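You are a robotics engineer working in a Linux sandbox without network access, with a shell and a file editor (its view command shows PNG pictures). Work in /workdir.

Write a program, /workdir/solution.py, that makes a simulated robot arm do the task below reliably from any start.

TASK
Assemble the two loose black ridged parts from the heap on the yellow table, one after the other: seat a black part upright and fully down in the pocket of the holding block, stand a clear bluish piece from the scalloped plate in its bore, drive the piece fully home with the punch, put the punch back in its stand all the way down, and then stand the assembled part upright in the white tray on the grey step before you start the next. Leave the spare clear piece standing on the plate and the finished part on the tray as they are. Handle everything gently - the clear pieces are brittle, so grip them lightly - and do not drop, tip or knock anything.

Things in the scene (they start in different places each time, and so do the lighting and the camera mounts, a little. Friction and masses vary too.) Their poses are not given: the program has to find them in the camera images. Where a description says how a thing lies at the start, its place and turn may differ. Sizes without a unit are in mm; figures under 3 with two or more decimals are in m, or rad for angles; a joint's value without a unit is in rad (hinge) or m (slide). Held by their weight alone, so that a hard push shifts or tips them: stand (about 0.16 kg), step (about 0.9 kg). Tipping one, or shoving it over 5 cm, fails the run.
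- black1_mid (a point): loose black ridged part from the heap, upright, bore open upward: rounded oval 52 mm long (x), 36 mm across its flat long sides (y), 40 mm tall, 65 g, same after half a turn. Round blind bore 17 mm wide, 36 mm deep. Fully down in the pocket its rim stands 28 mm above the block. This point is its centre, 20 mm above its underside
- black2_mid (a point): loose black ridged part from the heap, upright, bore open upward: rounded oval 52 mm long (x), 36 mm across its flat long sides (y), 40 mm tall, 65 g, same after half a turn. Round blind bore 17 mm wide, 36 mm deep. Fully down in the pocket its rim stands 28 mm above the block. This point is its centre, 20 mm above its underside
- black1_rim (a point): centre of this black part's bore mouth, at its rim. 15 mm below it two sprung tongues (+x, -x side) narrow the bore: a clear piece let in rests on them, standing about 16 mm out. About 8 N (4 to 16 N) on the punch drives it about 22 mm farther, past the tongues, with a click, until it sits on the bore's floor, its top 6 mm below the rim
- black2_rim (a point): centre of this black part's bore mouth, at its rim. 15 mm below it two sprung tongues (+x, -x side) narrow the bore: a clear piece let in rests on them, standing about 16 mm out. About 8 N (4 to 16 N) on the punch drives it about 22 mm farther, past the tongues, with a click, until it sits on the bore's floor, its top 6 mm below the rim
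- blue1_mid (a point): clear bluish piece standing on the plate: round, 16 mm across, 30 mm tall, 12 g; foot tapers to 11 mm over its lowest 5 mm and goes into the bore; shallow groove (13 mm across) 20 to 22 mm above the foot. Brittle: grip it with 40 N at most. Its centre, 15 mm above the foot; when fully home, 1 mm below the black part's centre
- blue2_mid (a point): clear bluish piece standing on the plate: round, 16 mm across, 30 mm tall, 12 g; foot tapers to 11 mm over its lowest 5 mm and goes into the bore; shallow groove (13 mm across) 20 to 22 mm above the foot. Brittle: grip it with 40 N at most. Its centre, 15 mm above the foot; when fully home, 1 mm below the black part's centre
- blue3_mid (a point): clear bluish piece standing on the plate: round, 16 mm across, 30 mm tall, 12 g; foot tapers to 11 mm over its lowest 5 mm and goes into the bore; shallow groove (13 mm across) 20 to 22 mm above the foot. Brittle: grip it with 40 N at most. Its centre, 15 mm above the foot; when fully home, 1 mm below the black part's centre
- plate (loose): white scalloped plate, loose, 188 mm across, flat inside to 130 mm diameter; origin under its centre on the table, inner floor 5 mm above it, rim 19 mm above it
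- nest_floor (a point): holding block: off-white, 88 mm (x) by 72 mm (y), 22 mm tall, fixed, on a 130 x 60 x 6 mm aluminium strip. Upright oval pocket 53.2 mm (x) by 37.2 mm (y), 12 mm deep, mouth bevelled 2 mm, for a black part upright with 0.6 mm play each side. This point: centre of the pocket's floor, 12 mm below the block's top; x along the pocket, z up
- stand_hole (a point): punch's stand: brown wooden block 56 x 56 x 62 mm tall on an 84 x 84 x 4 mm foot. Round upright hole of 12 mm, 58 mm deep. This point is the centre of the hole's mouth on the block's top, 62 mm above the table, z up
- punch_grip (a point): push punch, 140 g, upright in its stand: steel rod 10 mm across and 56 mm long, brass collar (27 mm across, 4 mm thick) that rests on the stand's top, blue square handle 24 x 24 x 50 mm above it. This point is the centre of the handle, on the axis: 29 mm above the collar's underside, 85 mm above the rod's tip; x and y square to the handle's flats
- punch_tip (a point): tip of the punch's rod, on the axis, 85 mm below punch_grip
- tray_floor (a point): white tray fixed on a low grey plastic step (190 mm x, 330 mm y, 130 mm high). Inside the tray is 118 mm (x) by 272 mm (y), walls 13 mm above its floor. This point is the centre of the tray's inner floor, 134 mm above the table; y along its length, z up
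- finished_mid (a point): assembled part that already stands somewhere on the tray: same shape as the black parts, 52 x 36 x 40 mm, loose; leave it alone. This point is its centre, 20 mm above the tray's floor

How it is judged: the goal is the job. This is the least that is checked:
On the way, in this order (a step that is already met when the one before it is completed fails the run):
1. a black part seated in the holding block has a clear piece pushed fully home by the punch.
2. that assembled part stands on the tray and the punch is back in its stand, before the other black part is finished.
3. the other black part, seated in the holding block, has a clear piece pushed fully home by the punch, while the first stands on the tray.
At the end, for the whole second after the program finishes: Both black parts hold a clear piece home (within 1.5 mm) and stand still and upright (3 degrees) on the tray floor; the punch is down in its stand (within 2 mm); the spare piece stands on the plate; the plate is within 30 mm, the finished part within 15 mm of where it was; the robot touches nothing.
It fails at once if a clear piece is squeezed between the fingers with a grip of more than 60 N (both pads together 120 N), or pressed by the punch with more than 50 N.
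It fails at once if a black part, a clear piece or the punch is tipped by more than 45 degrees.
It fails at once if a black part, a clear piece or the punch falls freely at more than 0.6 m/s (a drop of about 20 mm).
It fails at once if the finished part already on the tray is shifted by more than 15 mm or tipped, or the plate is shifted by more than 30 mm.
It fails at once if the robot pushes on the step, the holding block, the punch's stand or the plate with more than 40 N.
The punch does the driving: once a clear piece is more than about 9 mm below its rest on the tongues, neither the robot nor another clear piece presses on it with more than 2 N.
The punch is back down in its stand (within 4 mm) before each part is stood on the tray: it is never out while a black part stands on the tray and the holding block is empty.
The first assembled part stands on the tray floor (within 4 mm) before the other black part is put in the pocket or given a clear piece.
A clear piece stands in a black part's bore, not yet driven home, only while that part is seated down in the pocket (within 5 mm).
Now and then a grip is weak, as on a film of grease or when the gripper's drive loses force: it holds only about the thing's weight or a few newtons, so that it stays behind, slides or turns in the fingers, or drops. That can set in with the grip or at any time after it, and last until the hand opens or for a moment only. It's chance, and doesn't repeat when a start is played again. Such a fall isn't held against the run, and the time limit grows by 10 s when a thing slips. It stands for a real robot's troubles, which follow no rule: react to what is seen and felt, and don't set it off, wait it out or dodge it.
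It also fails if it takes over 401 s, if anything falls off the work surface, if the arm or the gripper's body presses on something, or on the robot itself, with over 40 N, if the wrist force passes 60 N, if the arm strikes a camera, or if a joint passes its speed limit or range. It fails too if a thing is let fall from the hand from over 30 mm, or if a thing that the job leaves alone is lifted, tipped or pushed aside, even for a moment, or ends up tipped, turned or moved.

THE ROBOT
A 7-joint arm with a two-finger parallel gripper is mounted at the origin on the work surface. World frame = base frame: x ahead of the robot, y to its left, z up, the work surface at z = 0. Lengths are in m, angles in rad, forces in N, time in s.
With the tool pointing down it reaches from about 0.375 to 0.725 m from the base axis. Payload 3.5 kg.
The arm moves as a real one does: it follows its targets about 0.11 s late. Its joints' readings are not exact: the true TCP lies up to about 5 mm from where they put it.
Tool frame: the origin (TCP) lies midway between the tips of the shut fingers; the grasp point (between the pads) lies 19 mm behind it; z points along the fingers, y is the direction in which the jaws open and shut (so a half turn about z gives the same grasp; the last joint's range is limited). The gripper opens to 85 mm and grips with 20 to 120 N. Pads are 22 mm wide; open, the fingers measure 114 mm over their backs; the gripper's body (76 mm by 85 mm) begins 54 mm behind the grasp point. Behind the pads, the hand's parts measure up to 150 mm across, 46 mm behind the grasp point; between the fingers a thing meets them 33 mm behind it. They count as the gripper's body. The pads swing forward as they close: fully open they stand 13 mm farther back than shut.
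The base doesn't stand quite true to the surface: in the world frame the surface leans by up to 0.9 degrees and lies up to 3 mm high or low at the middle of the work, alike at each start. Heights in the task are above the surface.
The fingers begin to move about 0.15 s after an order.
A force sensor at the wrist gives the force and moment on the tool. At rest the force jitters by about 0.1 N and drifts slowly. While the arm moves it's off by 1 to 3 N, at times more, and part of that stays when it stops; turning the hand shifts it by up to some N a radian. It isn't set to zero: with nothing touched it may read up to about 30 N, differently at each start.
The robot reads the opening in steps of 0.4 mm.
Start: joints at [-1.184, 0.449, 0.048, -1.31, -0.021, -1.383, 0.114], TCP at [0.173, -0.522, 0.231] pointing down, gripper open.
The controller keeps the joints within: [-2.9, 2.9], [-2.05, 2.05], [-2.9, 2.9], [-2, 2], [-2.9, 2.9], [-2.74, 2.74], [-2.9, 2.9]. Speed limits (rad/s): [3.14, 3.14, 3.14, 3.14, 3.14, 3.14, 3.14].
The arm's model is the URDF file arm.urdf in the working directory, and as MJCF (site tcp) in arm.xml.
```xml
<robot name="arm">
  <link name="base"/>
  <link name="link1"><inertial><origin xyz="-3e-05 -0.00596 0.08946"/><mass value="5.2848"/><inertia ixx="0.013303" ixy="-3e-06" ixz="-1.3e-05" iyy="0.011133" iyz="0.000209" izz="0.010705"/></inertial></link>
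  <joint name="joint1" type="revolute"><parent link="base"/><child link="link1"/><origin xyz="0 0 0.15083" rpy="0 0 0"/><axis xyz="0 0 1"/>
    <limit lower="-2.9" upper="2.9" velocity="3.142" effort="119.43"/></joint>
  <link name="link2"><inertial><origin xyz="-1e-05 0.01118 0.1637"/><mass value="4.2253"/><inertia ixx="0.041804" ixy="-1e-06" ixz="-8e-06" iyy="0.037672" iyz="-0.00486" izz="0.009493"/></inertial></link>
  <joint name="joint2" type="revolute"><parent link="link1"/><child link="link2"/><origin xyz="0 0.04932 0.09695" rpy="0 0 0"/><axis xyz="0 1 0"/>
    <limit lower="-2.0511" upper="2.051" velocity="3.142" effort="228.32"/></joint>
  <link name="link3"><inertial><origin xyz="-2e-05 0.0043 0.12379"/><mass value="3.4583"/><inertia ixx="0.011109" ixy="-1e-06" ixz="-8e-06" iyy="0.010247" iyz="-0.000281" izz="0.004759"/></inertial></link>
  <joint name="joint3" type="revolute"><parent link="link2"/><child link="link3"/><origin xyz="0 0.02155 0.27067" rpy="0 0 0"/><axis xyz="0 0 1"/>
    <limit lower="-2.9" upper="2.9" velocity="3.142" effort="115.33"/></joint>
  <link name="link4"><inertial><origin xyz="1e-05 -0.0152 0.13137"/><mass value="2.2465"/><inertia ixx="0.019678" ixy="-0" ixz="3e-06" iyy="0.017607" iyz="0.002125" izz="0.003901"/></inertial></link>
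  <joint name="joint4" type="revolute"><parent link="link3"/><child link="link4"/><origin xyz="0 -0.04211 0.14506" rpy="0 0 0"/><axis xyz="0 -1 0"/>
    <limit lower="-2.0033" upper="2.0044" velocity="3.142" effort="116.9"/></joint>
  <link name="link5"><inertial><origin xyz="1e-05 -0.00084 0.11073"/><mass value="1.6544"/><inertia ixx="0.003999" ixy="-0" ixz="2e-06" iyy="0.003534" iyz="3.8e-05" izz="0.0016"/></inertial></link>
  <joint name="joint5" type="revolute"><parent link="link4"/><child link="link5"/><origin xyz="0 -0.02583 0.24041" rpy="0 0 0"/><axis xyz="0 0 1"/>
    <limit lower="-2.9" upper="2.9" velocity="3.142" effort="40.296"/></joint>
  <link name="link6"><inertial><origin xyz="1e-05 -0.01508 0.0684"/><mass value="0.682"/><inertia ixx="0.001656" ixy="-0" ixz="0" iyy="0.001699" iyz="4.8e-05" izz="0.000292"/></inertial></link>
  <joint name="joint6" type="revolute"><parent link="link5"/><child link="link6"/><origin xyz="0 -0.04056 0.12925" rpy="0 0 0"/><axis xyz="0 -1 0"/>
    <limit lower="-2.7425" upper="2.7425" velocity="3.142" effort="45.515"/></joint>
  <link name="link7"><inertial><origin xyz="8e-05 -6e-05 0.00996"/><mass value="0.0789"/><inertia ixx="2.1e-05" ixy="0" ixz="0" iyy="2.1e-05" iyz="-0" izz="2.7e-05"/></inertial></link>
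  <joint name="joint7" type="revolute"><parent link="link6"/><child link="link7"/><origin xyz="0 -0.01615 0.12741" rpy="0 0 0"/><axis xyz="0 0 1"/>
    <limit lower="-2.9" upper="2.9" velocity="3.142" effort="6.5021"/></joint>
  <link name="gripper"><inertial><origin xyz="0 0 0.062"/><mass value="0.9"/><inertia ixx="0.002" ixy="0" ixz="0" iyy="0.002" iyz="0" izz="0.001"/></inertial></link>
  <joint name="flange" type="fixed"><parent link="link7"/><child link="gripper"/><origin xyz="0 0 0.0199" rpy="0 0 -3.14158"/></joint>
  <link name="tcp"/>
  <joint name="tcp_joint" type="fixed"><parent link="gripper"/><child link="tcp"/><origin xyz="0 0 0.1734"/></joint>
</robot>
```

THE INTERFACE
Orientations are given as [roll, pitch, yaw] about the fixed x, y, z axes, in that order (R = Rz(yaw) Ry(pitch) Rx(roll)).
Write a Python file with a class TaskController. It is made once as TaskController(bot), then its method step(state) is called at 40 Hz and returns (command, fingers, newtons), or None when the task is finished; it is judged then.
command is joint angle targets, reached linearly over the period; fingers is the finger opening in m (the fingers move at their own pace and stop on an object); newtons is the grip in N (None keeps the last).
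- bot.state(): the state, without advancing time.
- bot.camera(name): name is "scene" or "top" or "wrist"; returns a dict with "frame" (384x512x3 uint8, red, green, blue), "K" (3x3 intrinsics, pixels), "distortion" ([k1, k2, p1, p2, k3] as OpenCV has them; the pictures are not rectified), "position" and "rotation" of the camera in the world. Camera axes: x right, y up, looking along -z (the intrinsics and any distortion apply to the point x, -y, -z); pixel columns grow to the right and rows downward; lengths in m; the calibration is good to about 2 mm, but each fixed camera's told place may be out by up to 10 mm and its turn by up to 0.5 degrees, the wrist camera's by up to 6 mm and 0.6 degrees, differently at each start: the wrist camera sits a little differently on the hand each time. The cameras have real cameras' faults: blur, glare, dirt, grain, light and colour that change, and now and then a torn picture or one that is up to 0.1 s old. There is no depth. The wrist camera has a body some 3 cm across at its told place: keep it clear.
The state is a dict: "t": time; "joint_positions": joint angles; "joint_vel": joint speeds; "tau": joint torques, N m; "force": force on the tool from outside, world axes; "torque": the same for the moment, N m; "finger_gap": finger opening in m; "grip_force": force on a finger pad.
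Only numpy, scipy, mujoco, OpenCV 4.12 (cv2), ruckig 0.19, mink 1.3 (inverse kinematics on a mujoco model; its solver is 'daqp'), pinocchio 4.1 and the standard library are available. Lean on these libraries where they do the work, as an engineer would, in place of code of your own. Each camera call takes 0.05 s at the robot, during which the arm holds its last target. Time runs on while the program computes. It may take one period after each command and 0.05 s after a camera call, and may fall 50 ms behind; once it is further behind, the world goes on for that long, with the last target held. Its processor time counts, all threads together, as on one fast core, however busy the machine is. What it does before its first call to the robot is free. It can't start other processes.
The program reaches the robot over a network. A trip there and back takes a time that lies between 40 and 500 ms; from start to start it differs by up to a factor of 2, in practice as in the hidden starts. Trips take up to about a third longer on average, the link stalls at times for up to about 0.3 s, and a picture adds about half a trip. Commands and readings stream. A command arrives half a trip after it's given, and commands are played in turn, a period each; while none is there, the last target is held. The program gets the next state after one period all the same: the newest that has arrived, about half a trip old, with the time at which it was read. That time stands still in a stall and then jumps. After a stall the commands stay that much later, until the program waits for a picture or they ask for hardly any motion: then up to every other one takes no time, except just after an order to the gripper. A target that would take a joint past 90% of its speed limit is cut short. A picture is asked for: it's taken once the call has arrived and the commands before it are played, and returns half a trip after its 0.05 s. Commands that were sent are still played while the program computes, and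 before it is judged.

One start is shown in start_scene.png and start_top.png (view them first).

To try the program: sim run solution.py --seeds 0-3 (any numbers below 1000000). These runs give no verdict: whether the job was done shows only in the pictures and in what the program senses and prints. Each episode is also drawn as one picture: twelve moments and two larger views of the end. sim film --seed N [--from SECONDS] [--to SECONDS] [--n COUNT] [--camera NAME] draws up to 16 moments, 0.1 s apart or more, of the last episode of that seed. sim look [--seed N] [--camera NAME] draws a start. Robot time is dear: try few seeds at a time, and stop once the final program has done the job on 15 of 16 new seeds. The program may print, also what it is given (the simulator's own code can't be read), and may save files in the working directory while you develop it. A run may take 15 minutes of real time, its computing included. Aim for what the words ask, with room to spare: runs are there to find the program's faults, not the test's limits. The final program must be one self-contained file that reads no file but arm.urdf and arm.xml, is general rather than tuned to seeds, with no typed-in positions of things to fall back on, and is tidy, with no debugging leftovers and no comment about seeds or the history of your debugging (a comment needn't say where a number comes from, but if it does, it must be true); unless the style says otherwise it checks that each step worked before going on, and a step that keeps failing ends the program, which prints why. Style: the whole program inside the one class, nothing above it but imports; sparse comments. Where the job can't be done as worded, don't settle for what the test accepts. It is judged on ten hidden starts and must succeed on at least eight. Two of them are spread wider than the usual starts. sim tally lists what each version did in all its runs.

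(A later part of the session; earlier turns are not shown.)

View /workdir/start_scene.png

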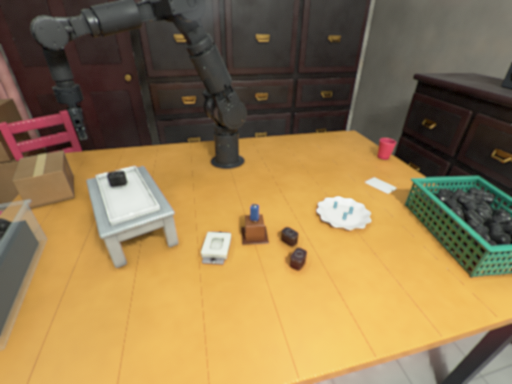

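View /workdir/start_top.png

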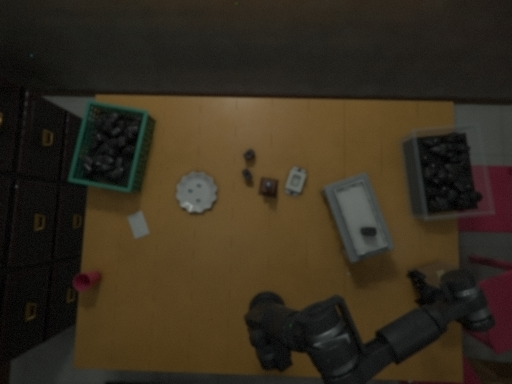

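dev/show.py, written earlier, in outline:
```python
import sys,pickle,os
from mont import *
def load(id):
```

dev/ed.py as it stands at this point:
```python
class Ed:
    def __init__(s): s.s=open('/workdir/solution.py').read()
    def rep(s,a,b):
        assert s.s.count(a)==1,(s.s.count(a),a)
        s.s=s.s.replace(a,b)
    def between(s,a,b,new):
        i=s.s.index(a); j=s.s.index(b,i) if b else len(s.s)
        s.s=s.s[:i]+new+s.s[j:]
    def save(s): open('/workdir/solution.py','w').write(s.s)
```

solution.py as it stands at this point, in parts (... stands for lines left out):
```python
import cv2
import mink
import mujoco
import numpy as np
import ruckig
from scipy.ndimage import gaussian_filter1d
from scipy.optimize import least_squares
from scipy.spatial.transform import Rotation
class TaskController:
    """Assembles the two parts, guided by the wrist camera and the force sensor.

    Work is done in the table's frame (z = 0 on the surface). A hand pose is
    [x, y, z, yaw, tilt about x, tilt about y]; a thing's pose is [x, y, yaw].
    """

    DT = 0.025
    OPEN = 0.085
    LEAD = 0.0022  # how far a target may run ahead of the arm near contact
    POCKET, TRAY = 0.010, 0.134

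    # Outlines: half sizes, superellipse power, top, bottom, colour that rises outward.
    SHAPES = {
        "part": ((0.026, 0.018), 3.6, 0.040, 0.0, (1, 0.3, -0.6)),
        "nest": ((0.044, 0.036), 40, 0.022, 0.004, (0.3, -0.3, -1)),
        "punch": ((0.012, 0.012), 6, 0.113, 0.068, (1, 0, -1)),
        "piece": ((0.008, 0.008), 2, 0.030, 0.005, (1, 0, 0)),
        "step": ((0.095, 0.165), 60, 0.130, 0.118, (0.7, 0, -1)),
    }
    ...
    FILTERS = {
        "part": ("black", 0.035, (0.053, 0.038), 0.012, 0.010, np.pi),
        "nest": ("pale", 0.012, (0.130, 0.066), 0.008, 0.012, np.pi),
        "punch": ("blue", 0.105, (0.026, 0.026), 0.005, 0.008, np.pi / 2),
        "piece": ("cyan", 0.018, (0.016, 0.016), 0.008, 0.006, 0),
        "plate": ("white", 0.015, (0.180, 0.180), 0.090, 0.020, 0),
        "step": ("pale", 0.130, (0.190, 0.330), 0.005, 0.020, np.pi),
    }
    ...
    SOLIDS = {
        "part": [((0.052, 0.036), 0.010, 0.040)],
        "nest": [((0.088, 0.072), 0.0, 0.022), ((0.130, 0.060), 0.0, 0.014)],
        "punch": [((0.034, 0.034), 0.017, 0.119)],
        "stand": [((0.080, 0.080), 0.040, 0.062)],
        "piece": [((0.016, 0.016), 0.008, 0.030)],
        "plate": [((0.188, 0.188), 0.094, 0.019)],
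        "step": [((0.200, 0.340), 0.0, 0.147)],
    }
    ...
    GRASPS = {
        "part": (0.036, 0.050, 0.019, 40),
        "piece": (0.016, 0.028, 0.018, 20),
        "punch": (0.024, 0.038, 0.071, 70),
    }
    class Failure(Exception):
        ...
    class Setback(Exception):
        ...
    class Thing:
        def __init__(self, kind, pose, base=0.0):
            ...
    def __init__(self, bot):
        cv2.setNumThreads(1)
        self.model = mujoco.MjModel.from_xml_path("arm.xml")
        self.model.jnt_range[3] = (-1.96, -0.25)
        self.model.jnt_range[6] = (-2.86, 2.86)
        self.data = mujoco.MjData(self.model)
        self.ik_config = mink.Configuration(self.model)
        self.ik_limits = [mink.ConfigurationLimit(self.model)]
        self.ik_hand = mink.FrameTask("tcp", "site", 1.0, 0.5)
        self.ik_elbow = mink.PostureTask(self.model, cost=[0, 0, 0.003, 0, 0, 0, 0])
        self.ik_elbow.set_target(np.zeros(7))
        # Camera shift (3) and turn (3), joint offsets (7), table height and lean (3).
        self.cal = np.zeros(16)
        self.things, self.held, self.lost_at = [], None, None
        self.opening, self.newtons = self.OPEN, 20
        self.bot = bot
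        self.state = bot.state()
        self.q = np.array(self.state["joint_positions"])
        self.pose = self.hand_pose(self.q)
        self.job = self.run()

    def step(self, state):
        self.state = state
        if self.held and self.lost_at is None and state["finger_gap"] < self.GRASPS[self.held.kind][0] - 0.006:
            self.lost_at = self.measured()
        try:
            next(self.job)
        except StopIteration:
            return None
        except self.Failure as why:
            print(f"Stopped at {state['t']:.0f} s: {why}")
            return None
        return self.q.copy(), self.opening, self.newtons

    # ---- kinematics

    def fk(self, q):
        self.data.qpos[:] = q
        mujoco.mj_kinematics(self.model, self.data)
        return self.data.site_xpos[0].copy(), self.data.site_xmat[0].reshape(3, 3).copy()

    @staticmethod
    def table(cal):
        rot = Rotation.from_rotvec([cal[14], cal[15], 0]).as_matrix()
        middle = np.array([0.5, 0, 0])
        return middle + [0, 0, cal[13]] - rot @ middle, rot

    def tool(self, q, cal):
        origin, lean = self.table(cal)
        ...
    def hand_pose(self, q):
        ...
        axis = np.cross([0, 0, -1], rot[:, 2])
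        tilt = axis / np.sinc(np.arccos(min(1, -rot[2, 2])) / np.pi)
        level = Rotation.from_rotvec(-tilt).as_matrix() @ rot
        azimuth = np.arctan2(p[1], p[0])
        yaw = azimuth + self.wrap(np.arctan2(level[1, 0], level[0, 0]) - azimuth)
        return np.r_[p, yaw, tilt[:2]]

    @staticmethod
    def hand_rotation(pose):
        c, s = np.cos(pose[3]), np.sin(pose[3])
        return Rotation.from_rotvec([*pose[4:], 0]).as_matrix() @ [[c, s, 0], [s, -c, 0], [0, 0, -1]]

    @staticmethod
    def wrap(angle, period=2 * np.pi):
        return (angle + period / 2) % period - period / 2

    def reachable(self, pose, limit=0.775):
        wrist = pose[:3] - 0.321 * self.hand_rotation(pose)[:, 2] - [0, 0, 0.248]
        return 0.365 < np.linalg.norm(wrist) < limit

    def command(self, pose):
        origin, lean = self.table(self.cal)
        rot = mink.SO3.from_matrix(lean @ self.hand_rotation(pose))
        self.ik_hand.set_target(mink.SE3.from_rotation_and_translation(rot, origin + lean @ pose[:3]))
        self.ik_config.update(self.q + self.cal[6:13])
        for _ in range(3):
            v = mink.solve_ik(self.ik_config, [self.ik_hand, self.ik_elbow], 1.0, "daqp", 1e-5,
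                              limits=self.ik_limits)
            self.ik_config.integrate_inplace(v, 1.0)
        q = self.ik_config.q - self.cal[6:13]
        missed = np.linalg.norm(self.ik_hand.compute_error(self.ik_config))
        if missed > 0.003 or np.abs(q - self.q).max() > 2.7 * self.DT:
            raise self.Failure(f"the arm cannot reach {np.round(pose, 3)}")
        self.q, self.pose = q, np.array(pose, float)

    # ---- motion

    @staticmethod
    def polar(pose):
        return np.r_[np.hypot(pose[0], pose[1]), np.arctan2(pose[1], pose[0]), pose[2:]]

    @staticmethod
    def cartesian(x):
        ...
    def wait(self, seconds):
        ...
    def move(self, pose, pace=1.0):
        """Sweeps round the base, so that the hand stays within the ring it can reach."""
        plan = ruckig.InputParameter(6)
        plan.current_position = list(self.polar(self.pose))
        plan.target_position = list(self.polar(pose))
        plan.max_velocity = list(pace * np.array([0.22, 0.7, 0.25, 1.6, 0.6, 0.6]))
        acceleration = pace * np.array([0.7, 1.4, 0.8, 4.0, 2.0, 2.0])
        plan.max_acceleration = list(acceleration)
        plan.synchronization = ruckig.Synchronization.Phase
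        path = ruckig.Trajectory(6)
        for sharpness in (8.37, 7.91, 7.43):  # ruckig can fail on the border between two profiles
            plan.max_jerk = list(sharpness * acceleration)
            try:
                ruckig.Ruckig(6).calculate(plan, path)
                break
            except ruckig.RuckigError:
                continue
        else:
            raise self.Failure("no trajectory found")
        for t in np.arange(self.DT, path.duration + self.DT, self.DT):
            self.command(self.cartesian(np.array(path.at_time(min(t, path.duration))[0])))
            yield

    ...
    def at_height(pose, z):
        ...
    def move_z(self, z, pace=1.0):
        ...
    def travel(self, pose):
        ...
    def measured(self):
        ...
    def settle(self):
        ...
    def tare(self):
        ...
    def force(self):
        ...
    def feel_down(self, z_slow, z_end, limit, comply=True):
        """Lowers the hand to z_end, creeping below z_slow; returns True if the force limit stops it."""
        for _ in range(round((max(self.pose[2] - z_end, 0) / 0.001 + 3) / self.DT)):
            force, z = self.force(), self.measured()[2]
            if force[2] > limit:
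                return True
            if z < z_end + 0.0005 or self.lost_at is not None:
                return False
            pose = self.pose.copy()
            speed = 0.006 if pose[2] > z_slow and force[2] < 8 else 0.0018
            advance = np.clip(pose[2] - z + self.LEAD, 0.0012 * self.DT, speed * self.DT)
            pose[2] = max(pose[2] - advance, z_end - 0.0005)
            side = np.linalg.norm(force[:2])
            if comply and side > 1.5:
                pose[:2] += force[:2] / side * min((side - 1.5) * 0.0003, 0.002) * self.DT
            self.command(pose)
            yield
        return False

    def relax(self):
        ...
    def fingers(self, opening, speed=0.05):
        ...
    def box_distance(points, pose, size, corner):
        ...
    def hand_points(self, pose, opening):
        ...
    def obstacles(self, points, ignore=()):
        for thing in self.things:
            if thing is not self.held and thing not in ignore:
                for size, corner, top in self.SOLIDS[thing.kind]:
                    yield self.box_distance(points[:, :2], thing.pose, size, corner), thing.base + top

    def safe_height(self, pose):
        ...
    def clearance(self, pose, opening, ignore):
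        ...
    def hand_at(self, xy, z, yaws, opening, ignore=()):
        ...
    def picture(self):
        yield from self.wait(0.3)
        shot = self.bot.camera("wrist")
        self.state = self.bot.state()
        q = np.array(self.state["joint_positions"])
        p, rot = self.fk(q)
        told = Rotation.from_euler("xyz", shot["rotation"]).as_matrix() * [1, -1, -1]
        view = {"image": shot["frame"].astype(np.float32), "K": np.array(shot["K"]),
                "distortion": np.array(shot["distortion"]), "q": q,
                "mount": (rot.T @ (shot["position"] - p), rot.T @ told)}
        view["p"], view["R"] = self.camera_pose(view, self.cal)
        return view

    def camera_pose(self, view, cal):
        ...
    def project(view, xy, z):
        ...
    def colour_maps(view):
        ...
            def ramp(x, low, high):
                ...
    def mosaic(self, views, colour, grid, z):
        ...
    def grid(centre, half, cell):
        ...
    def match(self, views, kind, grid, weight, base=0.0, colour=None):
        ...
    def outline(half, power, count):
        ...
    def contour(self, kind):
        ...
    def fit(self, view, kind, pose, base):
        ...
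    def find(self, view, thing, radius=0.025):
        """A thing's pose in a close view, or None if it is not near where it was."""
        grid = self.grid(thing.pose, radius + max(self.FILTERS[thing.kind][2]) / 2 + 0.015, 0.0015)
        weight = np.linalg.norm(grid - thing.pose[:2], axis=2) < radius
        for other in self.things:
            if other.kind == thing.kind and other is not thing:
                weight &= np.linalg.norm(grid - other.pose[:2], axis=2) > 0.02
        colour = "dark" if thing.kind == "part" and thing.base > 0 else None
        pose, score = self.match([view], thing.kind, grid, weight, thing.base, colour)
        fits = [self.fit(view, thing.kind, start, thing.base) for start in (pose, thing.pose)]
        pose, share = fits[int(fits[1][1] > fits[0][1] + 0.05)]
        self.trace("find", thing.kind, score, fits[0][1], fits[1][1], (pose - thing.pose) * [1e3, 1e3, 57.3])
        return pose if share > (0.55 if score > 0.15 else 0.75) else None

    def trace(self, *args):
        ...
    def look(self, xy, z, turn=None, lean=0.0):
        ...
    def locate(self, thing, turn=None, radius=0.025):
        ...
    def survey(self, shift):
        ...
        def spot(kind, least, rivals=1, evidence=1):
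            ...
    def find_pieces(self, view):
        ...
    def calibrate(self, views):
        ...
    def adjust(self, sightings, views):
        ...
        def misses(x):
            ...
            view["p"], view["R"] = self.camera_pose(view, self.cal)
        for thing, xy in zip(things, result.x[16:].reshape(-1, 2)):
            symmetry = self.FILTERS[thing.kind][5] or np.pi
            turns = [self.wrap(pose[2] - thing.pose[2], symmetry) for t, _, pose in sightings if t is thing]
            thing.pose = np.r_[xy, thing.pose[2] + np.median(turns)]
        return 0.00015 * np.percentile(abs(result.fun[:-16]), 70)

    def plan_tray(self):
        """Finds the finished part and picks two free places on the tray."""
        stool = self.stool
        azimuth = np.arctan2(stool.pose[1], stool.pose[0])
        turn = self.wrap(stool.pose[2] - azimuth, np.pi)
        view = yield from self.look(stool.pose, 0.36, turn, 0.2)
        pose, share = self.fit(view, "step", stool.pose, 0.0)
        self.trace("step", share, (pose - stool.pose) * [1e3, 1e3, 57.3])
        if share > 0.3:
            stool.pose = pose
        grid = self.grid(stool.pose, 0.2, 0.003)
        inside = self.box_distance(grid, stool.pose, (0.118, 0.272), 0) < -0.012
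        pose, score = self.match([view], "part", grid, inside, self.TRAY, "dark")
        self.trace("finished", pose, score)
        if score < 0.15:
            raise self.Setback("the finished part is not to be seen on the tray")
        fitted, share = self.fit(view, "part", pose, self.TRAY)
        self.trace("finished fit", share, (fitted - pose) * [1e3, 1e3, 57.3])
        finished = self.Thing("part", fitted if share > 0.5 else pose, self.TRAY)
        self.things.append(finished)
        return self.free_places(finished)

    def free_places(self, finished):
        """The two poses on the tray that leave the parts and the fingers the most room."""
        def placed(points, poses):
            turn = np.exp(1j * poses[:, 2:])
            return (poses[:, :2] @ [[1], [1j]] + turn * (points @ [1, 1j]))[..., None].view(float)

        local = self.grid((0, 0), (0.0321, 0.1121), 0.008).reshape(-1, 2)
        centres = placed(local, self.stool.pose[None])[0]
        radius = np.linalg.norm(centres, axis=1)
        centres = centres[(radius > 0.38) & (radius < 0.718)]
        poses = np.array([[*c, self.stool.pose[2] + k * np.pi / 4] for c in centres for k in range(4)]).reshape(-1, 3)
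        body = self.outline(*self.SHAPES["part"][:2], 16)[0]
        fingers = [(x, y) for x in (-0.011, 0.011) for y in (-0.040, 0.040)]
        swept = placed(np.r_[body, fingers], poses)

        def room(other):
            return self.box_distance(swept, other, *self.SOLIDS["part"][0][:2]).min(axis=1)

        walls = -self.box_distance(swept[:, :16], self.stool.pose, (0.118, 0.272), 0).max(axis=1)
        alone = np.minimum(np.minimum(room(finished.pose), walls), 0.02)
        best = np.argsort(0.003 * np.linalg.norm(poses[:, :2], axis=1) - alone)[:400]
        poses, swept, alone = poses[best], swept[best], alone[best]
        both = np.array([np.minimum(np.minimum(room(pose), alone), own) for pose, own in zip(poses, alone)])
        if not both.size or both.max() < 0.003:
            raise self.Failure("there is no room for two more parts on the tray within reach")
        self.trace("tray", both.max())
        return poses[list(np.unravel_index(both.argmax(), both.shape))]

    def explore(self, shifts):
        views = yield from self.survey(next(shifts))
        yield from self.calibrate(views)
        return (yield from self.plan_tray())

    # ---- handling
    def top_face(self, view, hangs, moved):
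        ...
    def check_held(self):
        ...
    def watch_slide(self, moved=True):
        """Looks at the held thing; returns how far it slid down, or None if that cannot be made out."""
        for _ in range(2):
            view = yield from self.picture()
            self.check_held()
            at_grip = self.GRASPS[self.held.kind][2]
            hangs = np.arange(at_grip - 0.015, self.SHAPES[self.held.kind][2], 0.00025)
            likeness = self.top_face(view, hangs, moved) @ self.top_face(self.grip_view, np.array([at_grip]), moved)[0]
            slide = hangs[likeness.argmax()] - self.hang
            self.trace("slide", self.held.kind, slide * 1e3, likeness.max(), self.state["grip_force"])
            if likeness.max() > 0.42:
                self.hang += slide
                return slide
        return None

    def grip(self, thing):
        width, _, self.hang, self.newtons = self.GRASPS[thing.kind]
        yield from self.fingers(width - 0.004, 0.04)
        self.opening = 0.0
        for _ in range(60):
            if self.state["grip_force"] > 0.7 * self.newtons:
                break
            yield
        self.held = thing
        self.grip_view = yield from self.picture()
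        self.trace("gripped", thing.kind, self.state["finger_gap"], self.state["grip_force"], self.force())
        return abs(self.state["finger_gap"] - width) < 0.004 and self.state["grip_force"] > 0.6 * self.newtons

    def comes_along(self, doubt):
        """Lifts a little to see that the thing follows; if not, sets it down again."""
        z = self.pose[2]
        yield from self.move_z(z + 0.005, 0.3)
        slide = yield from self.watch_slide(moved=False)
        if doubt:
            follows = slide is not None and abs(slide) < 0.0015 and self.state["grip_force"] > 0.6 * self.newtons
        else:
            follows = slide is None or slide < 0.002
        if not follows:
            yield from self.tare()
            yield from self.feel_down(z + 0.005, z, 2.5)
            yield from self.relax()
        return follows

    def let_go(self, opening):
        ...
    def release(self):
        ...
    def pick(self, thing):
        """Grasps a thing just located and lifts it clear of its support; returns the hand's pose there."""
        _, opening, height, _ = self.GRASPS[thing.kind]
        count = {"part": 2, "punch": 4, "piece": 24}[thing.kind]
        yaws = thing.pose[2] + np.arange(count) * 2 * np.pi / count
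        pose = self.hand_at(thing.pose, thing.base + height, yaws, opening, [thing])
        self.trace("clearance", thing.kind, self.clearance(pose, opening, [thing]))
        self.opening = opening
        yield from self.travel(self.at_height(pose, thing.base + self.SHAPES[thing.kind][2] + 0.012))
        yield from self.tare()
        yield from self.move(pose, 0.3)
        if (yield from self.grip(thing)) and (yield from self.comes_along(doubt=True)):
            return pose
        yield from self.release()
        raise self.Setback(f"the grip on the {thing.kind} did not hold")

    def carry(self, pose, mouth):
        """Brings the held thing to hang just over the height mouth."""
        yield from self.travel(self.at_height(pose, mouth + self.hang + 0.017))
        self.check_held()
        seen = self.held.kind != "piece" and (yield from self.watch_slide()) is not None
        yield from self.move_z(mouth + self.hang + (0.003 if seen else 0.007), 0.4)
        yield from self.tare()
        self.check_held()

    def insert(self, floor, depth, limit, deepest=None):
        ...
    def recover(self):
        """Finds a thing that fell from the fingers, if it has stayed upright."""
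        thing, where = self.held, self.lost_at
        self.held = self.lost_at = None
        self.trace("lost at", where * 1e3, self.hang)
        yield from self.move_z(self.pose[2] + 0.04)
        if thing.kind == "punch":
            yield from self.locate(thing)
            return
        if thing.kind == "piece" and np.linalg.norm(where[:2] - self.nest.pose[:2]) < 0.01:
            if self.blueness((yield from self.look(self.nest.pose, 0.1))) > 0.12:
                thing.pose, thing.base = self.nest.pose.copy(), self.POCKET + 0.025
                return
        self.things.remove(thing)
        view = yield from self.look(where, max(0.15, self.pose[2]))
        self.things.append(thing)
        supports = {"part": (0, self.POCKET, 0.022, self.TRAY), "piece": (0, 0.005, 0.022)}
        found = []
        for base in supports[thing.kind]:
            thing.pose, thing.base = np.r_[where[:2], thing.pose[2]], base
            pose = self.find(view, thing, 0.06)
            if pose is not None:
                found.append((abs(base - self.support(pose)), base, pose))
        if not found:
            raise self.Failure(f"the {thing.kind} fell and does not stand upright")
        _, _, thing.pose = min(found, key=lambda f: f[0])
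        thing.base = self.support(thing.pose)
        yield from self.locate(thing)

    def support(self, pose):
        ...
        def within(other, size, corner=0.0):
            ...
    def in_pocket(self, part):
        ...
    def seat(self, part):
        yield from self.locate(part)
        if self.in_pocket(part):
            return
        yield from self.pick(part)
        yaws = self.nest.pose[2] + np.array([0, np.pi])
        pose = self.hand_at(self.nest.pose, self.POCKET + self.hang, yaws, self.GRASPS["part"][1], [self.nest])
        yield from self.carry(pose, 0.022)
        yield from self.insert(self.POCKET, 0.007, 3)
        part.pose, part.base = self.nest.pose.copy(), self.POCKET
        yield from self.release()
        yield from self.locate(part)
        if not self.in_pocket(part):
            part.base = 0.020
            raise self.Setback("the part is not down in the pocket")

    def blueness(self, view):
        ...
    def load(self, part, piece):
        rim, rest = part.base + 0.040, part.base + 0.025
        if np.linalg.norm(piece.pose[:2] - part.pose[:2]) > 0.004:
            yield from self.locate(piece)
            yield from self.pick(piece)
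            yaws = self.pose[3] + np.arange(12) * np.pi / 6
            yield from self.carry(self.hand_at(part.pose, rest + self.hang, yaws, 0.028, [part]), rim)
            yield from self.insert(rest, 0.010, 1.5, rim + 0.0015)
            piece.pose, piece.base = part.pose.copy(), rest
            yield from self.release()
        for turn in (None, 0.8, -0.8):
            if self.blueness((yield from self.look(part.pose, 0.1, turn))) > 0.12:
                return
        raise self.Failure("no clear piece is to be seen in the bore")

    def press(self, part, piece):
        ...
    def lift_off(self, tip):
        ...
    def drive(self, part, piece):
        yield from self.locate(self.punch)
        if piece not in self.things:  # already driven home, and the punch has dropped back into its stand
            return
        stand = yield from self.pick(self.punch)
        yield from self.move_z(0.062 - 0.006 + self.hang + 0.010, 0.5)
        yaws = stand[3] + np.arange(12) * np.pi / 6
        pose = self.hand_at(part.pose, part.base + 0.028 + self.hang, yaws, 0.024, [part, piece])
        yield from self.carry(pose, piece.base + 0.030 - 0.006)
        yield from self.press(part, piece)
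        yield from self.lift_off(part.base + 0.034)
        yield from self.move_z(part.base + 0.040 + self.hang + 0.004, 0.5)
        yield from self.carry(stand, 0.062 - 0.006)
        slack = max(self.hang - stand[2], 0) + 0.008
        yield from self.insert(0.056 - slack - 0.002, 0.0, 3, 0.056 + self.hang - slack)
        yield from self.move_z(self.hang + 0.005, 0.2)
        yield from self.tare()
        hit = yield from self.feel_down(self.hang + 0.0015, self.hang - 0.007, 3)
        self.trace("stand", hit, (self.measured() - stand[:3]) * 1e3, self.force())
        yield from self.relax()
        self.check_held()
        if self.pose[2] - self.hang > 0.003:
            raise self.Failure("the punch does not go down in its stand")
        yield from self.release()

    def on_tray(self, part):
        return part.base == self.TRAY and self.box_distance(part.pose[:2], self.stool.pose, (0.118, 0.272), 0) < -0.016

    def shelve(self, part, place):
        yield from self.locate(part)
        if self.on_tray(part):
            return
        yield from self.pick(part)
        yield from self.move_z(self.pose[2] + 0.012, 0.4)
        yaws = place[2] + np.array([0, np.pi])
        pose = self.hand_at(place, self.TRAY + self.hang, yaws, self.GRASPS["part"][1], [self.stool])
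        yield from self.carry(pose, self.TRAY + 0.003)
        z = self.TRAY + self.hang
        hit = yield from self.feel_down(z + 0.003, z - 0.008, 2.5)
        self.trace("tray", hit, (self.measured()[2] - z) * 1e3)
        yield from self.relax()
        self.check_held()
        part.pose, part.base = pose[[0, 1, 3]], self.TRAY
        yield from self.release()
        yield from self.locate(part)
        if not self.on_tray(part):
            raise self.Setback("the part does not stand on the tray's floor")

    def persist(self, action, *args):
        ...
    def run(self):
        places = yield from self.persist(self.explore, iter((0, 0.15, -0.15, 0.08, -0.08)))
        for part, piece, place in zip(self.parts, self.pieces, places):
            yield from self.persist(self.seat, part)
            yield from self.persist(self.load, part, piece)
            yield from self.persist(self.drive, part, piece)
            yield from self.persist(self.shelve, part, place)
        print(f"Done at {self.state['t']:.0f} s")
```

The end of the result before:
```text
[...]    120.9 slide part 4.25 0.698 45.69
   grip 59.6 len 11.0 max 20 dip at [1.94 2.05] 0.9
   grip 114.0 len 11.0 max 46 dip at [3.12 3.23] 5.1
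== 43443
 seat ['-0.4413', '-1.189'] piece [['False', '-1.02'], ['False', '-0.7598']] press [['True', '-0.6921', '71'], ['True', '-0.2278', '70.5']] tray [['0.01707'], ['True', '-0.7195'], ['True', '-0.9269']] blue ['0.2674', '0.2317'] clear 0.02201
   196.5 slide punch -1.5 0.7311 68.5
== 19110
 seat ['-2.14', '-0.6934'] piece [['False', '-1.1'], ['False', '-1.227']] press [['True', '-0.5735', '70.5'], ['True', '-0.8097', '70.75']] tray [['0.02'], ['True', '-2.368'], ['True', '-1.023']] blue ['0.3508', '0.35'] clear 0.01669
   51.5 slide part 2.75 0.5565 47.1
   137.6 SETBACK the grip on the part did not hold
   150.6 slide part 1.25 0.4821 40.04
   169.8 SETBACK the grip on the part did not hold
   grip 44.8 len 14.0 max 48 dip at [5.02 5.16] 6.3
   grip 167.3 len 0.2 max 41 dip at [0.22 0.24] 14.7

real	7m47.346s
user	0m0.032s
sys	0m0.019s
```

```bash
cd /workdir/dev; python -c "
from show import *
ims=[]
for id,ts in ((34076,(122,132)),(109275,(112,122)),(19110,(43,53))):
    L,P=load(id)
    for p in P:
        if p['held']=='part' and ts[0]<p['t']<ts[1]:
            im=p['frame'][150:384,166:346].astype(np.float32); im=(255*(im/255)**0.6).astype(np.uint8); im=cv2.resize(im,None,fx=2,fy=2); cv2.putText(im,'%.1f'%p['t'],(5,18),0,.6,(0,255,0),2); ims.append(im)
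mont(ims,5,'../m.png')
"; grep -B3 -A3 SETBACK ../data/r_19110.txt
```

View /workdir/m.png

```text
130.9 find part 0.6678 0.9519 0.9519 [-0.01  0.07 -0.08]
130.9 clearance part 0.03199
135.9 gripped part 0.03577 14.47 [ 0.07  0.09 -0.37]
137.6 SETBACK the grip on the part did not hold
139.4 find part 0.6936 0.9423 0.9423 [-0.14 -0.12 -0.  ]
139.4 clearance part 0.03194
144.4 gripped part 0.0354 40.3 [-0.11  0.46 12.16]
--
163.5 find part 0.876 0.9038 0.9038 [-0.02  0.06 -0.59]
163.5 clearance part 0.0331
168.2 gripped part 0.03577 11.04 [0.   0.   0.04]
169.8 SETBACK the grip on the part did not hold
172.1 find part 0.8663 0.8846 0.8846 [ 0.06  0.12 -0.03]
172.1 clearance part 0.03317
177.1 gripped part 0.0354 40.84 [-0.35  0.7   8.48]
```

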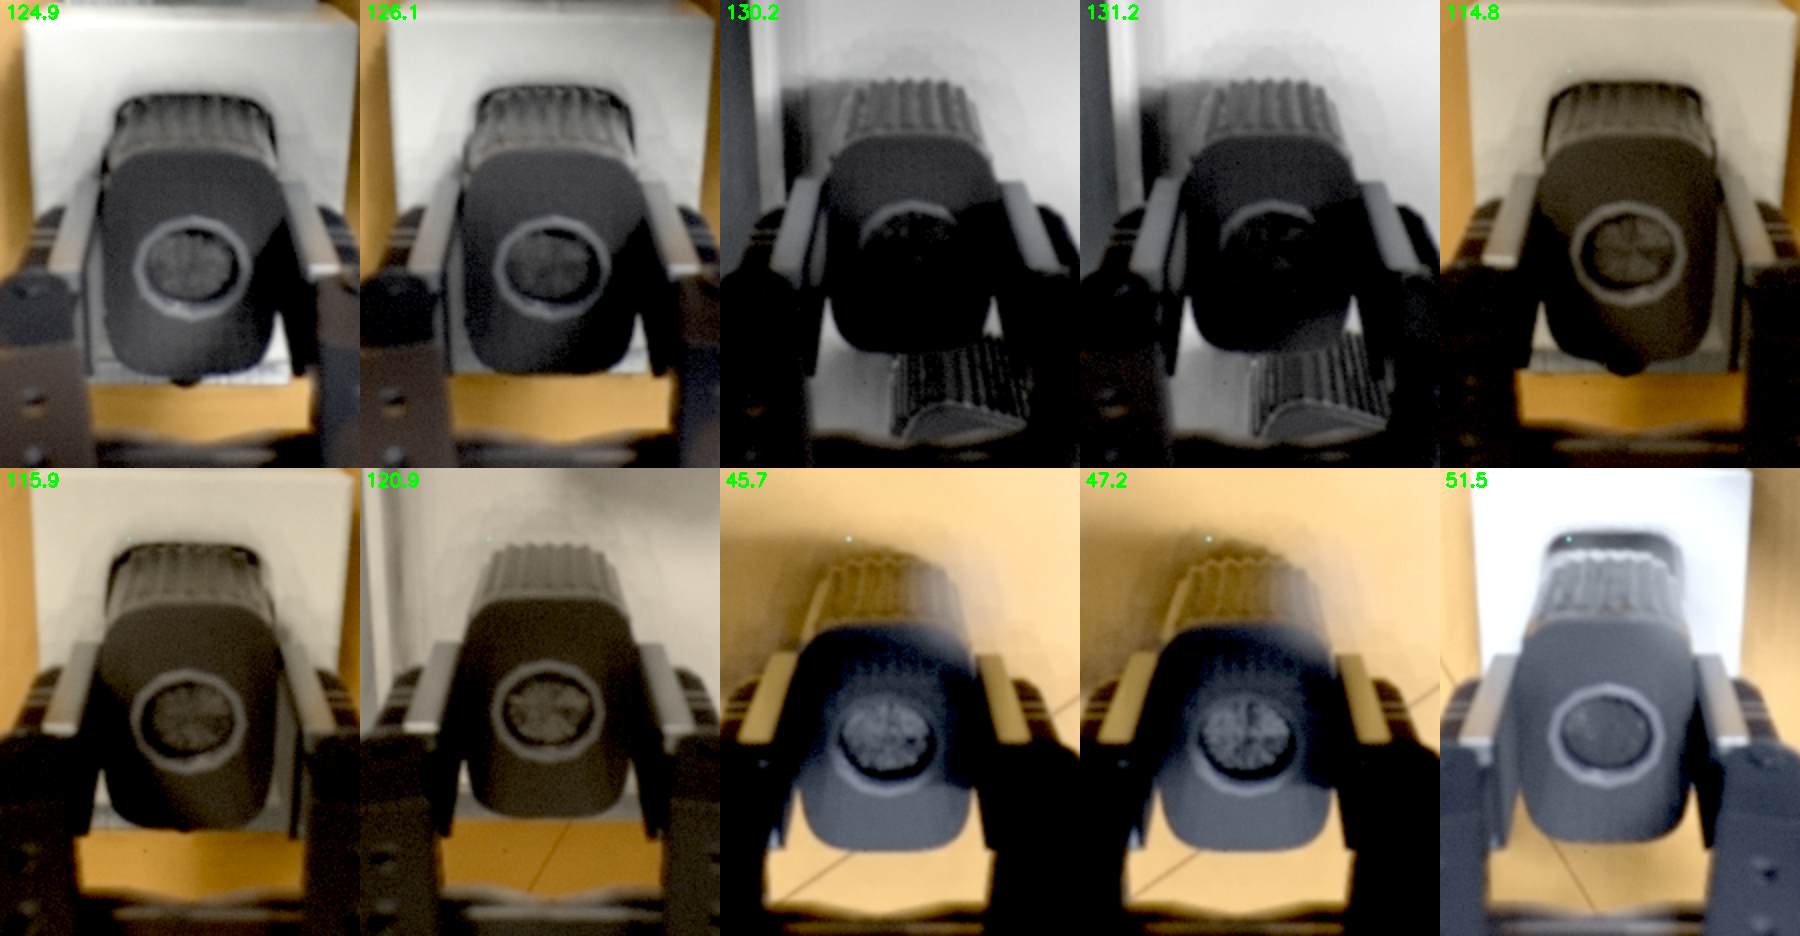

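```bash
cd /workdir/dev; python - <<'E'
from ed import *
e=Ed()
e.rep('''        self.state = state
        if self.held and self.lost_at is None and state["finger_gap"] < self.GRASPS[self.held.kind][0] - 0.006:
            self.lost_at = self.measured()
        try:''','''        self.sense(state)
        try:''')
e.rep('''    # ---- kinematics
''','''    def sense(self, state):
        self.state = state
        if self.held and self.lost_at is None and state["finger_gap"] < self.GRASPS[self.held.kind][0] - 0.006:
            self.lost_at = self.measured()

    # ---- kinematics
''')
e.rep("        self.state = self.bot.state()\n        q =","        self.sense(self.bot.state())\n        q =")
e.rep("def command(self, pose):","def ik(self, pose):")
e.rep('"daqp", 1e-5','"daqp", 1e-4')
e.between('''        q = self.ik_config.q - self.cal''','''    # ---- motion''','''        if np.linalg.norm(self.ik_hand.compute_error(self.ik_config)) > 0.003:
            raise self.Failure(f"the arm cannot reach {np.round(pose, 3)}")
        return self.ik_config.q - self.cal[6:13]

''')
e.between('''        for t in np.arange(self.DT, path.duration''','''    @staticmethod
    def at_height''','''        t = 0.0
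        while t < path.duration:
            dt = self.DT
            for _ in range(4):  # slow down along the path where a joint would be too fast
                waypoint = self.cartesian(np.array(path.at_time(min(t + dt, path.duration))[0]))
                q = self.ik(waypoint)
                haste = np.abs(q - self.q).max() / (self.JOINT_SPEED * self.DT)
                if haste < 1.05:
                    break
                dt /= haste
            else:
                raise self.Failure("the path runs through a singular pose")
            self.q, self.pose, t = q, waypoint, t + dt
            yield

''')
e.rep("            self.command(pose)\n","            self.q, self.pose = self.ik(pose), pose\n")
e.rep("    OPEN = 0.085\n","    JOINT_SPEED = 2.3\n    OPEN = 0.085\n")
e.rep('''            slide = hangs[likeness.argmax()] - self.hang
''','''            hang = hangs[likeness.argmax()]
            slide, rival = hang - self.hang, likeness[abs(hangs - hang) > 0.004].max()
''')
e.rep('''likeness.max(), self.state["grip_force"])
            if likeness.max() > 0.42:
                self.hang += slide''','''likeness.max(), rival, self.state["grip_force"])
            if likeness.max() > max(0.3, rival + 0.17):
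                self.hang = hang''')
e.rep('''        seen = self.held.kind != "piece" and (yield from self.watch_slide()) is not None
        yield from self.move_z(mouth + self.hang + (0.003 if seen else 0.007), 0.4)
''','''        if self.held.kind == "piece":  # too clear to make out against another background
            yield from self.move_z(mouth + self.hang + 0.009, 0.4)
        elif (yield from self.watch_slide()) is not None:
            yield from self.move_z(mouth + self.hang + 0.004, 0.4)
''')
e.rep('''        yield from self.tare()
        yield from self.move(pose, 0.3)''','''        yield from self.wait(0.15)
        yield from self.move(pose, 0.3)''')
e.rep('self.state["grip_force"], self.force())\n        return abs','self.state["grip_force"])\n        return abs')
e.rep("yield from self.move_z(self.pose[2] + 0.04)","yield from self.move_z(self.pose[2] + 0.02)")
e.s=e.s.replace("> 0.12:\n                thing.pose","> 0.09:\n                thing.pose").replace("0.1, turn))) > 0.12","0.1, turn))) > 0.09")
e.rep('''        if self.in_pocket(part):
            return
''','''        if self.in_pocket(part):
            part.base = self.POCKET
            return
''')
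e.between('''        yield from self.carry(stand, 0.062''','''    def on_tray''','''        yield from self.stow(stand)

    def stow(self, pose):
        """Puts the punch back where it was taken from; its tip is 6 mm above the table there."""
        yield from self.carry(pose, 0.056)
        yield from self.insert(0.046, 0.0, 3, 0.048 + min(self.hang, pose[2]))
        yield from self.move_z(self.hang + 0.012, 0.2)
        yield from self.tare()
        hit = yield from self.feel_down(self.hang + 0.0015, self.hang - 0.007, 3)
        self.trace("stand", hit, (self.measured() - pose[:3]) * 1e3, self.force())
        yield from self.relax()
        if self.pose[2] - self.hang > 0.002:
            yield from self.watch_slide()
        self.check_held()
        if self.pose[2] - self.hang > 0.003:
            raise self.Failure("the punch does not go down in its stand")
        yield from self.release()

''')
e.rep("        stand = yield from self.pick(self.punch)\n        yield from self.move_z(0.062 - 0.006 + self.hang + 0.010, 0.5)\n        yaws = stand[3]","        home = yield from self.pick(self.punch)\n        yield from self.move_z(0.056 + self.hang + 0.017, 0.6)\n        yaws = home[3]")
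e.rep("self.stow(stand)","self.stow(home)")
e.rep("        yield from self.move_z(part.base + 0.040 + self.hang + 0.004, 0.5)\n","")
# tray planning
e.rep('''    def plan_tray(self):
        """Finds the finished part and picks two free places on the tray."""''','''    def inspect_tray(self):''')
e.between('''        finished = self.Thing("part", fitted''','''        def placed(''','''        self.things.append(self.Thing("part", fitted if share > 0.5 else pose, self.TRAY))

    def free_place(self):
        """The pose on the tray with the most room for a part and the fingers, leaving room for the next."""
''')
e.between('''        alone = np.minimum(np.minimum(room(finished''','''    def explore(''','''        standing = [thing for thing in self.things if self.on_tray(thing)]
        merit = np.minimum(np.min([walls] + [room(thing.pose) for thing in standing], axis=0), 0.02)
        best = np.argsort(0.003 * np.linalg.norm(poses[:, :2], axis=1) - merit)[:400]
        poses, swept, merit = poses[best], swept[best], merit[best]
        if len(standing) == 1:
            merit = np.minimum(merit, [np.minimum(room(pose), merit).max() for pose in poses])
        if not merit.size or merit.max() < 0.003:
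            raise self.Failure("there is no room on the tray within reach")
        self.trace("tray", merit.max())
        return poses[merit.argmax()]

''')
e.rep('''        views = yield from self.survey(next(shifts))''','''        self.cal = np.zeros(16)
        self.pose = self.hand_pose(self.q)
        views = yield from self.survey(next(shifts))''')
e.rep("        return (yield from self.plan_tray())","        yield from self.inspect_tray()")
e.rep("def shelve(self, part, place):","def shelve(self, part):")
e.rep('''            return
        yield from self.pick(part)
        yield from self.move_z(self.pose[2] + 0.012, 0.4)
''','''            return
        place = self.free_place()
        yield from self.pick(part)
''')
e.rep("places = yield from self.persist(self.explore","yield from self.persist(self.explore")
e.rep("for part, piece, place in zip(self.parts, self.pieces, places):","for part, piece in zip(self.parts, self.pieces):")
e.rep("self.persist(self.shelve, part, place)","self.persist(self.shelve, part)")
e.save()
E
cd ..; mkdir -p data/b4; mv data/r_* data/b4/; cat solution.py dev/wrap.py > dev/dbg3.py; cat >> dev/dbg3.py <<'E'
    done=()
    def once(s,k):
        if k in s.done: return False
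        s.done+=(k,); return True
    def carry(s,pose,mouth):
        k=s.held.kind
        if k!='punch' and s.once(k):
            # stand-in for a drop: set the thing down somewhere on the table, and shut the empty fingers above it
            t=s.held
            cand=[np.r_[r*np.cos(a),r*np.sin(a),s.hang,a+.4,0,0] for r in np.arange(.385,.6,.02) for a in np.arange(-.1,.8,.05)]
            p=max(cand,key=lambda p:min(s.clearance(p,.085,[]),.05)-.05*np.hypot(*p[:2]))
            print('inject',k,p[:2],np.hypot(*p[:2]))
            yield from s.travel(s.at_height(p,s.hang+.016)); yield from s.tare(); yield from s.feel_down(s.hang+.003,s.hang-.006,1.5); yield from s.relax()
            yield from s.let_go(s.GRASPS[k][1]); yield from s.move_z(.06); yield from s.move(s.pose+[.01,-.02,0,0,0,0]); s.opening=0; s.held=t
            yield from s.wait(1.2)
        if k=='punch' and mouth==0.056 and s.once('hole'): pose=pose+np.r_[s.hand_rotation(pose)[:2,0]*.003,0,0,0,0]
        if k=='piece' and s.once('bore'): pose=pose+np.r_[s.hand_rotation(pose)[:2,0]*.0045,0,0,0,0]
        if k=='part' and mouth==0.022 and s.once('pocket'): pose=pose+np.r_[s.hand_rotation(pose)[:2,0]*.004,0,0,0,0]
        yield from super().carry(pose,mouth)
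    def watch_slide(s,moved=True):
        r=yield from super().watch_slide(moved)
        if not moved and s.held.kind=='punch' and s.pose[2]>.09 and s.once('regrip'): print('inject regrip'); return .004
        return r
    def run(s):
        yield from s.persist(s.explore, iter((0, 0.15, -0.15, 0.08, -0.08)))
        part,piece=s.parts[0],s.pieces[0]
        yield from s.persist(s.seat, part)
        yield from s.persist(s.load, part, piece)
        yield from s.persist(s.drive, part, piece)
        yield from s.persist(s.shelve, part)
        print('ok')
E
time sim run dev/dbg3.py --seeds 8,19 | tee dev/last.txt;  for f in data/r_*.txt; do echo $f; awk '$1>37' $f; done
```

```text
seed 8: ran (207.47 s, 3.71 s of it while the program computed)
  peaks (forces smoothed over 0.04 s; joint_speed as a share of its limit): {'wrist_N': 25.48, 'joint_speed': 0.72}
  printed:
    id 1691
    inject part [0.37 0.1 ] 0.385
    58 s: the part slipped out of the fingers
    inject piece [0.37 0.1 ] 0.385
    102 s: the piece slipped out of the fingers
    inject regrip
    ok
seed 19: ran (220.67 s, 3.57 s of it while the program computed)
  peaks (forces smoothed over 0.04 s; joint_speed as a share of its limit): {'wrist_N': 25.43, 'joint_speed': 0.72}
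  printed:
    id 35301
    inject part [0.37 0.11] 0.38499999999999995
    60 s: the part slipped out of the fingers
    inject piece [0.37 0.11] 0.38499999999999995
    109 s: the piece slipped out of the fingers
    inject regrip
    ok
seed 8 drawn, picture: /workdir/pics/film_38_8.png
seed 19 drawn, picture: /workdir/pics/film_38_19.png
2 run
data/r_1691.txt
38.2 find part 0.8493 0.8558 0.8558 [-0.01  0.02 -0.17]
38.2 clearance part 0.0876
42.7 gripped part 0.03504 39.86
44.0 slide part 0.25 0.9839 0.1165 39.86
58.2 SETBACK the part slipped out of the fingers
58.2 lost at [382.93  75.95  59.99] 0.01925
60.5 find part 0.8678 0.8077 0.3462 [-9.9  19.05 13.4 ]
60.5 find part 0.4646 0.75 0.3269 [-6.82 18.86 13.64]
60.5 find part 0.4794 0.5385 0.3558 [-2.84 18.51  0.81]
60.5 find part 0.3438 0.2885 0.2981 [ 24.27  12.66 -11.49]
62.3 find part 0.8772 0.8077 0.7981 [0.22 0.02 0.46]
63.3 find part 0.8764 0.7308 0.7212 [ 0.13  0.05 -0.08]
63.3 clearance part 0.06955
67.0 gripped part 0.0354 39.26
68.3 slide part 0.25 0.9722 0.1197 39.78
71.1 slide part -0.75 0.7652 0.1245 39.77
77.3 insert part (0, 0) True -0.6002 [0. 0.] [0.09 0.29 3.46]
80.6 find part 0.6667 0.8846 0.875 [ 0.38 -0.25 -1.09]
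83.4 find piece 0.8951 1 1 [ 0.08 -0.06  0.  ]
83.4 clearance piece 0.02345
87.1 gripped piece 0.0146 19.46
88.4 slide piece 1.388e-14 0.9898 0.233 19.49
102.4 SETBACK the piece slipped out of the fingers
102.4 lost at [382.84  76.03  59.97] 0.018
104.9 find piece 0.5399 1 0.4219 [-9.5  19.23  0.  ]
104.9 find piece 0.5443 1 0.4688 [-8.09 19.19  0.  ]
104.9 find piece 0.584 1 0.3438 [-3.31 19.03  0.  ]
106.5 find piece 0.567 0.4219 1 [ 0.13 -0.06  0.  ]
107.5 find piece 0.5674 0.4219 1 [-0.01  0.02  0.  ]
107.5 clearance piece 0.07351
110.8 gripped piece 0.01423 19.43
112.1 slide piece 1.388e-14 0.982 0.1021 19.45
122.8 insert piece (0, 0) False -1.121 [0. 0.] [-0.03 -0.18 -0.16]
126.0 blueness 0.3559
128.5 find punch 0.535 0.9844 1 [-0.11 -0.2  -0.2 ]
128.5 clearance punch 0.06806
132.8 gripped punch 0.02336 69.56
134.1 slide punch 0.75 0.9972 0.2878 68.86
138.7 slide punch -1.25 0.9638 0.2413 68.85
147.8 slide punch 0.25 0.9681 0.243 71.99
147.8 press True 1.453 70.75
149.2 slide punch 0.5 0.9675 0.2452 68.8
155.2 gripped punch 0.02336 69.4
156.5 slide punch 1.388e-14 0.9949 0.3199 68.47
160.4 slide punch 0.25 0.9752 0.3422 68.5
163.5 insert punch (0, 0) True 8.522 [0. 0.] [-0.06  0.49  3.47]
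164.5 slide punch 0 0.9764 0.3343 70.08
168.6 insert punch (1.5, 0) True 8.591 [1.5  0.02] [0.07 0.07 3.12]
169.6 slide punch 0 0.9749 0.3353 69.77
175.4 insert punch (-1.5, 0) False 2.192 [-1.5  -0.02] [-0.17 -0.02  0.18]
181.9 stand True [ 1.6  -0.02 -1.04] [-0.7  0.   3.1]
187.4 find part 0.6589 0.7404 0.7404 [ 0.07 -0.1  -0.13]
187.4 tray 0.02
187.4 clearance part 0.2011
191.2 gripped part 0.03504 40.37
192.5 slide part 0.25 0.9552 0.2329 39.97
196.8 slide part -0.5 0.3909 0.1341 40.03
202.6 tray True -2.424
206.0 find part 0.7091 0.8846 0.8846 [  0.02   0.56 180.44]
data/r_35301.txt
37.1 step 0.7344 [-0.81  1.61  0.8 ]
37.1 finished [ 0.61 -0.37  1.57] 0.6843
37.1 finished fit 0.8173 [ 2.52 -0.05 -4.81]
39.9 find part 0.8507 0.8269 0.8365 [-0.14 -0.03  0.  ]
39.9 clearance part 0.06135
44.0 gripped part 0.03504 39.94
45.5 slide part 0.25 0.9874 0.05484 39.88
60.1 SETBACK the part slipped out of the fingers
60.1 lost at [377.73  93.86  59.97] 0.01925
63.0 find part 0.8721 0.8558 0.4423 [  -9.52   19.21 -130.42]
63.0 find part 0.532 0.8462 0.3558 [  -7.31   19.13 -130.06]
63.0 find part 0.5568 0.1923 0.3942 [-1.17  0.89  6.28]
63.0 find part 0.4042 0.3942 0.3462 [  15.27   15.43 -125.1 ]
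64.9 find part 0.882 0.8462 0.8558 [-0.06  0.18  0.73]
66.0 find part 0.887 0.875 0.875 [ 0.    0.03 -0.24]
66.0 clearance part 0.1026
70.2 gripped part 0.03504 40.26
71.7 slide part 1.388e-14 0.9578 0.09288 39.89
74.9 slide part 0.25 0.8116 0.1065 39.89
81.5 insert part (0, 0) True -0.7188 [0. 0.] [0.06 0.33 3.26]
84.8 find part 0.7401 0.75 0.7404 [ 0.42 -0.29  1.38]
87.9 find piece 0.8772 1 1 [-0.11 -0.26  0.  ]
87.9 clearance piece 0.03451
91.8 gripped piece 0.01423 19.18
93.2 slide piece 0.25 0.9595 0.2109 19.2
108.8 SETBACK the piece slipped out of the fingers
108.8 lost at [377.65  93.73  59.91] 0.01825
111.6 find piece 0.4937 1 0.3438 [-9.46 19.58 -0.  ]
111.6 find piece 0.4937 1 0.375 [-8.06 19.59 -0.  ]
111.6 find piece 0.5285 1 0.3125 [-3.29 19.62 -0.  ]
113.2 find piece 0.5333 0.4844 1 [-0.14  0.07  0.  ]
114.4 find piece 0.505 0.4219 1 [0.05 0.01 0.  ]
114.4 clearance piece 0.1175
117.9 gripped piece 0.01423 19.46
119.3 slide piece 1.388e-14 0.9753 0.1703 19.48
130.3 insert piece (0, 0) False -1.037 [0. 0.] [-0.16 -0.18  1.19]
133.6 blueness 0.4574
135.6 find punch 0.5342 0.9219 0.9219 [-0.03 -0.02 -0.01]
135.6 clearance punch 0.2147
139.8 gripped punch 0.02336 68.68
141.2 slide punch 0.25 0.9813 0.2961 68.5
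144.9 slide punch -0.5 0.9037 0.2195 68.53
155.4 slide punch 0.25 0.9382 0.2376 71.53
155.4 press True -0.3027 71
156.8 slide punch 0.25 0.9394 0.2224 68.63
162.8 gripped punch 0.02336 69.31
164.3 slide punch 1.388e-14 0.996 0.4013 68.74
167.3 slide punch 0 0.9538 0.4491 68.69
170.0 insert punch (0, 0) True 10.07 [0. 0.] [-0.09  0.23  3.14]
171.0 slide punch 0 0.96 0.4344 70.38
174.6 insert punch (1.5, 0) True 10.1 [ 1.41 -0.51] [-0.13 -0.15  3.58]
175.7 slide punch 0 0.9563 0.4353 70.12
179.2 insert punch (-1.5, 0) True 9.977 [-1.41  0.51] [-0.07 -0.08  3.18]
180.5 slide punch 0 0.9618 0.4327 69.76
184.0 insert punch (3, 0) True 10.11 [ 2.82 -1.01] [-0.32  0.26  3.47]
185.1 slide punch 0 0.9632 0.4351 70.41
190.6 insert punch (-3, 0) False 2.45 [-2.82  1.01] [-0.14 -0.06 -0.16]
196.5 stand True [-0.01 -0.1   0.12] [-0.05  0.45  3.55]
201.2 find part 0.7415 0.7115 0.7115 [ 0.06  0.03 -0.07]
201.2 tray 0.02
201.2 clearance part 0.07616
205.1 gripped part 0.0354 39.1
206.4 slide part 0.25 0.9903 0.08371 39.65
210.5 slide part 4.5 0.7192 0.06364 46.38
215.7 tray True -0.7581
219.1 find part 0.723 0.9231 0.9231 [-0.22 -0.12 -0.03]

real	5m23.478s
user	0m0.023s
sys	0m0.016s
```

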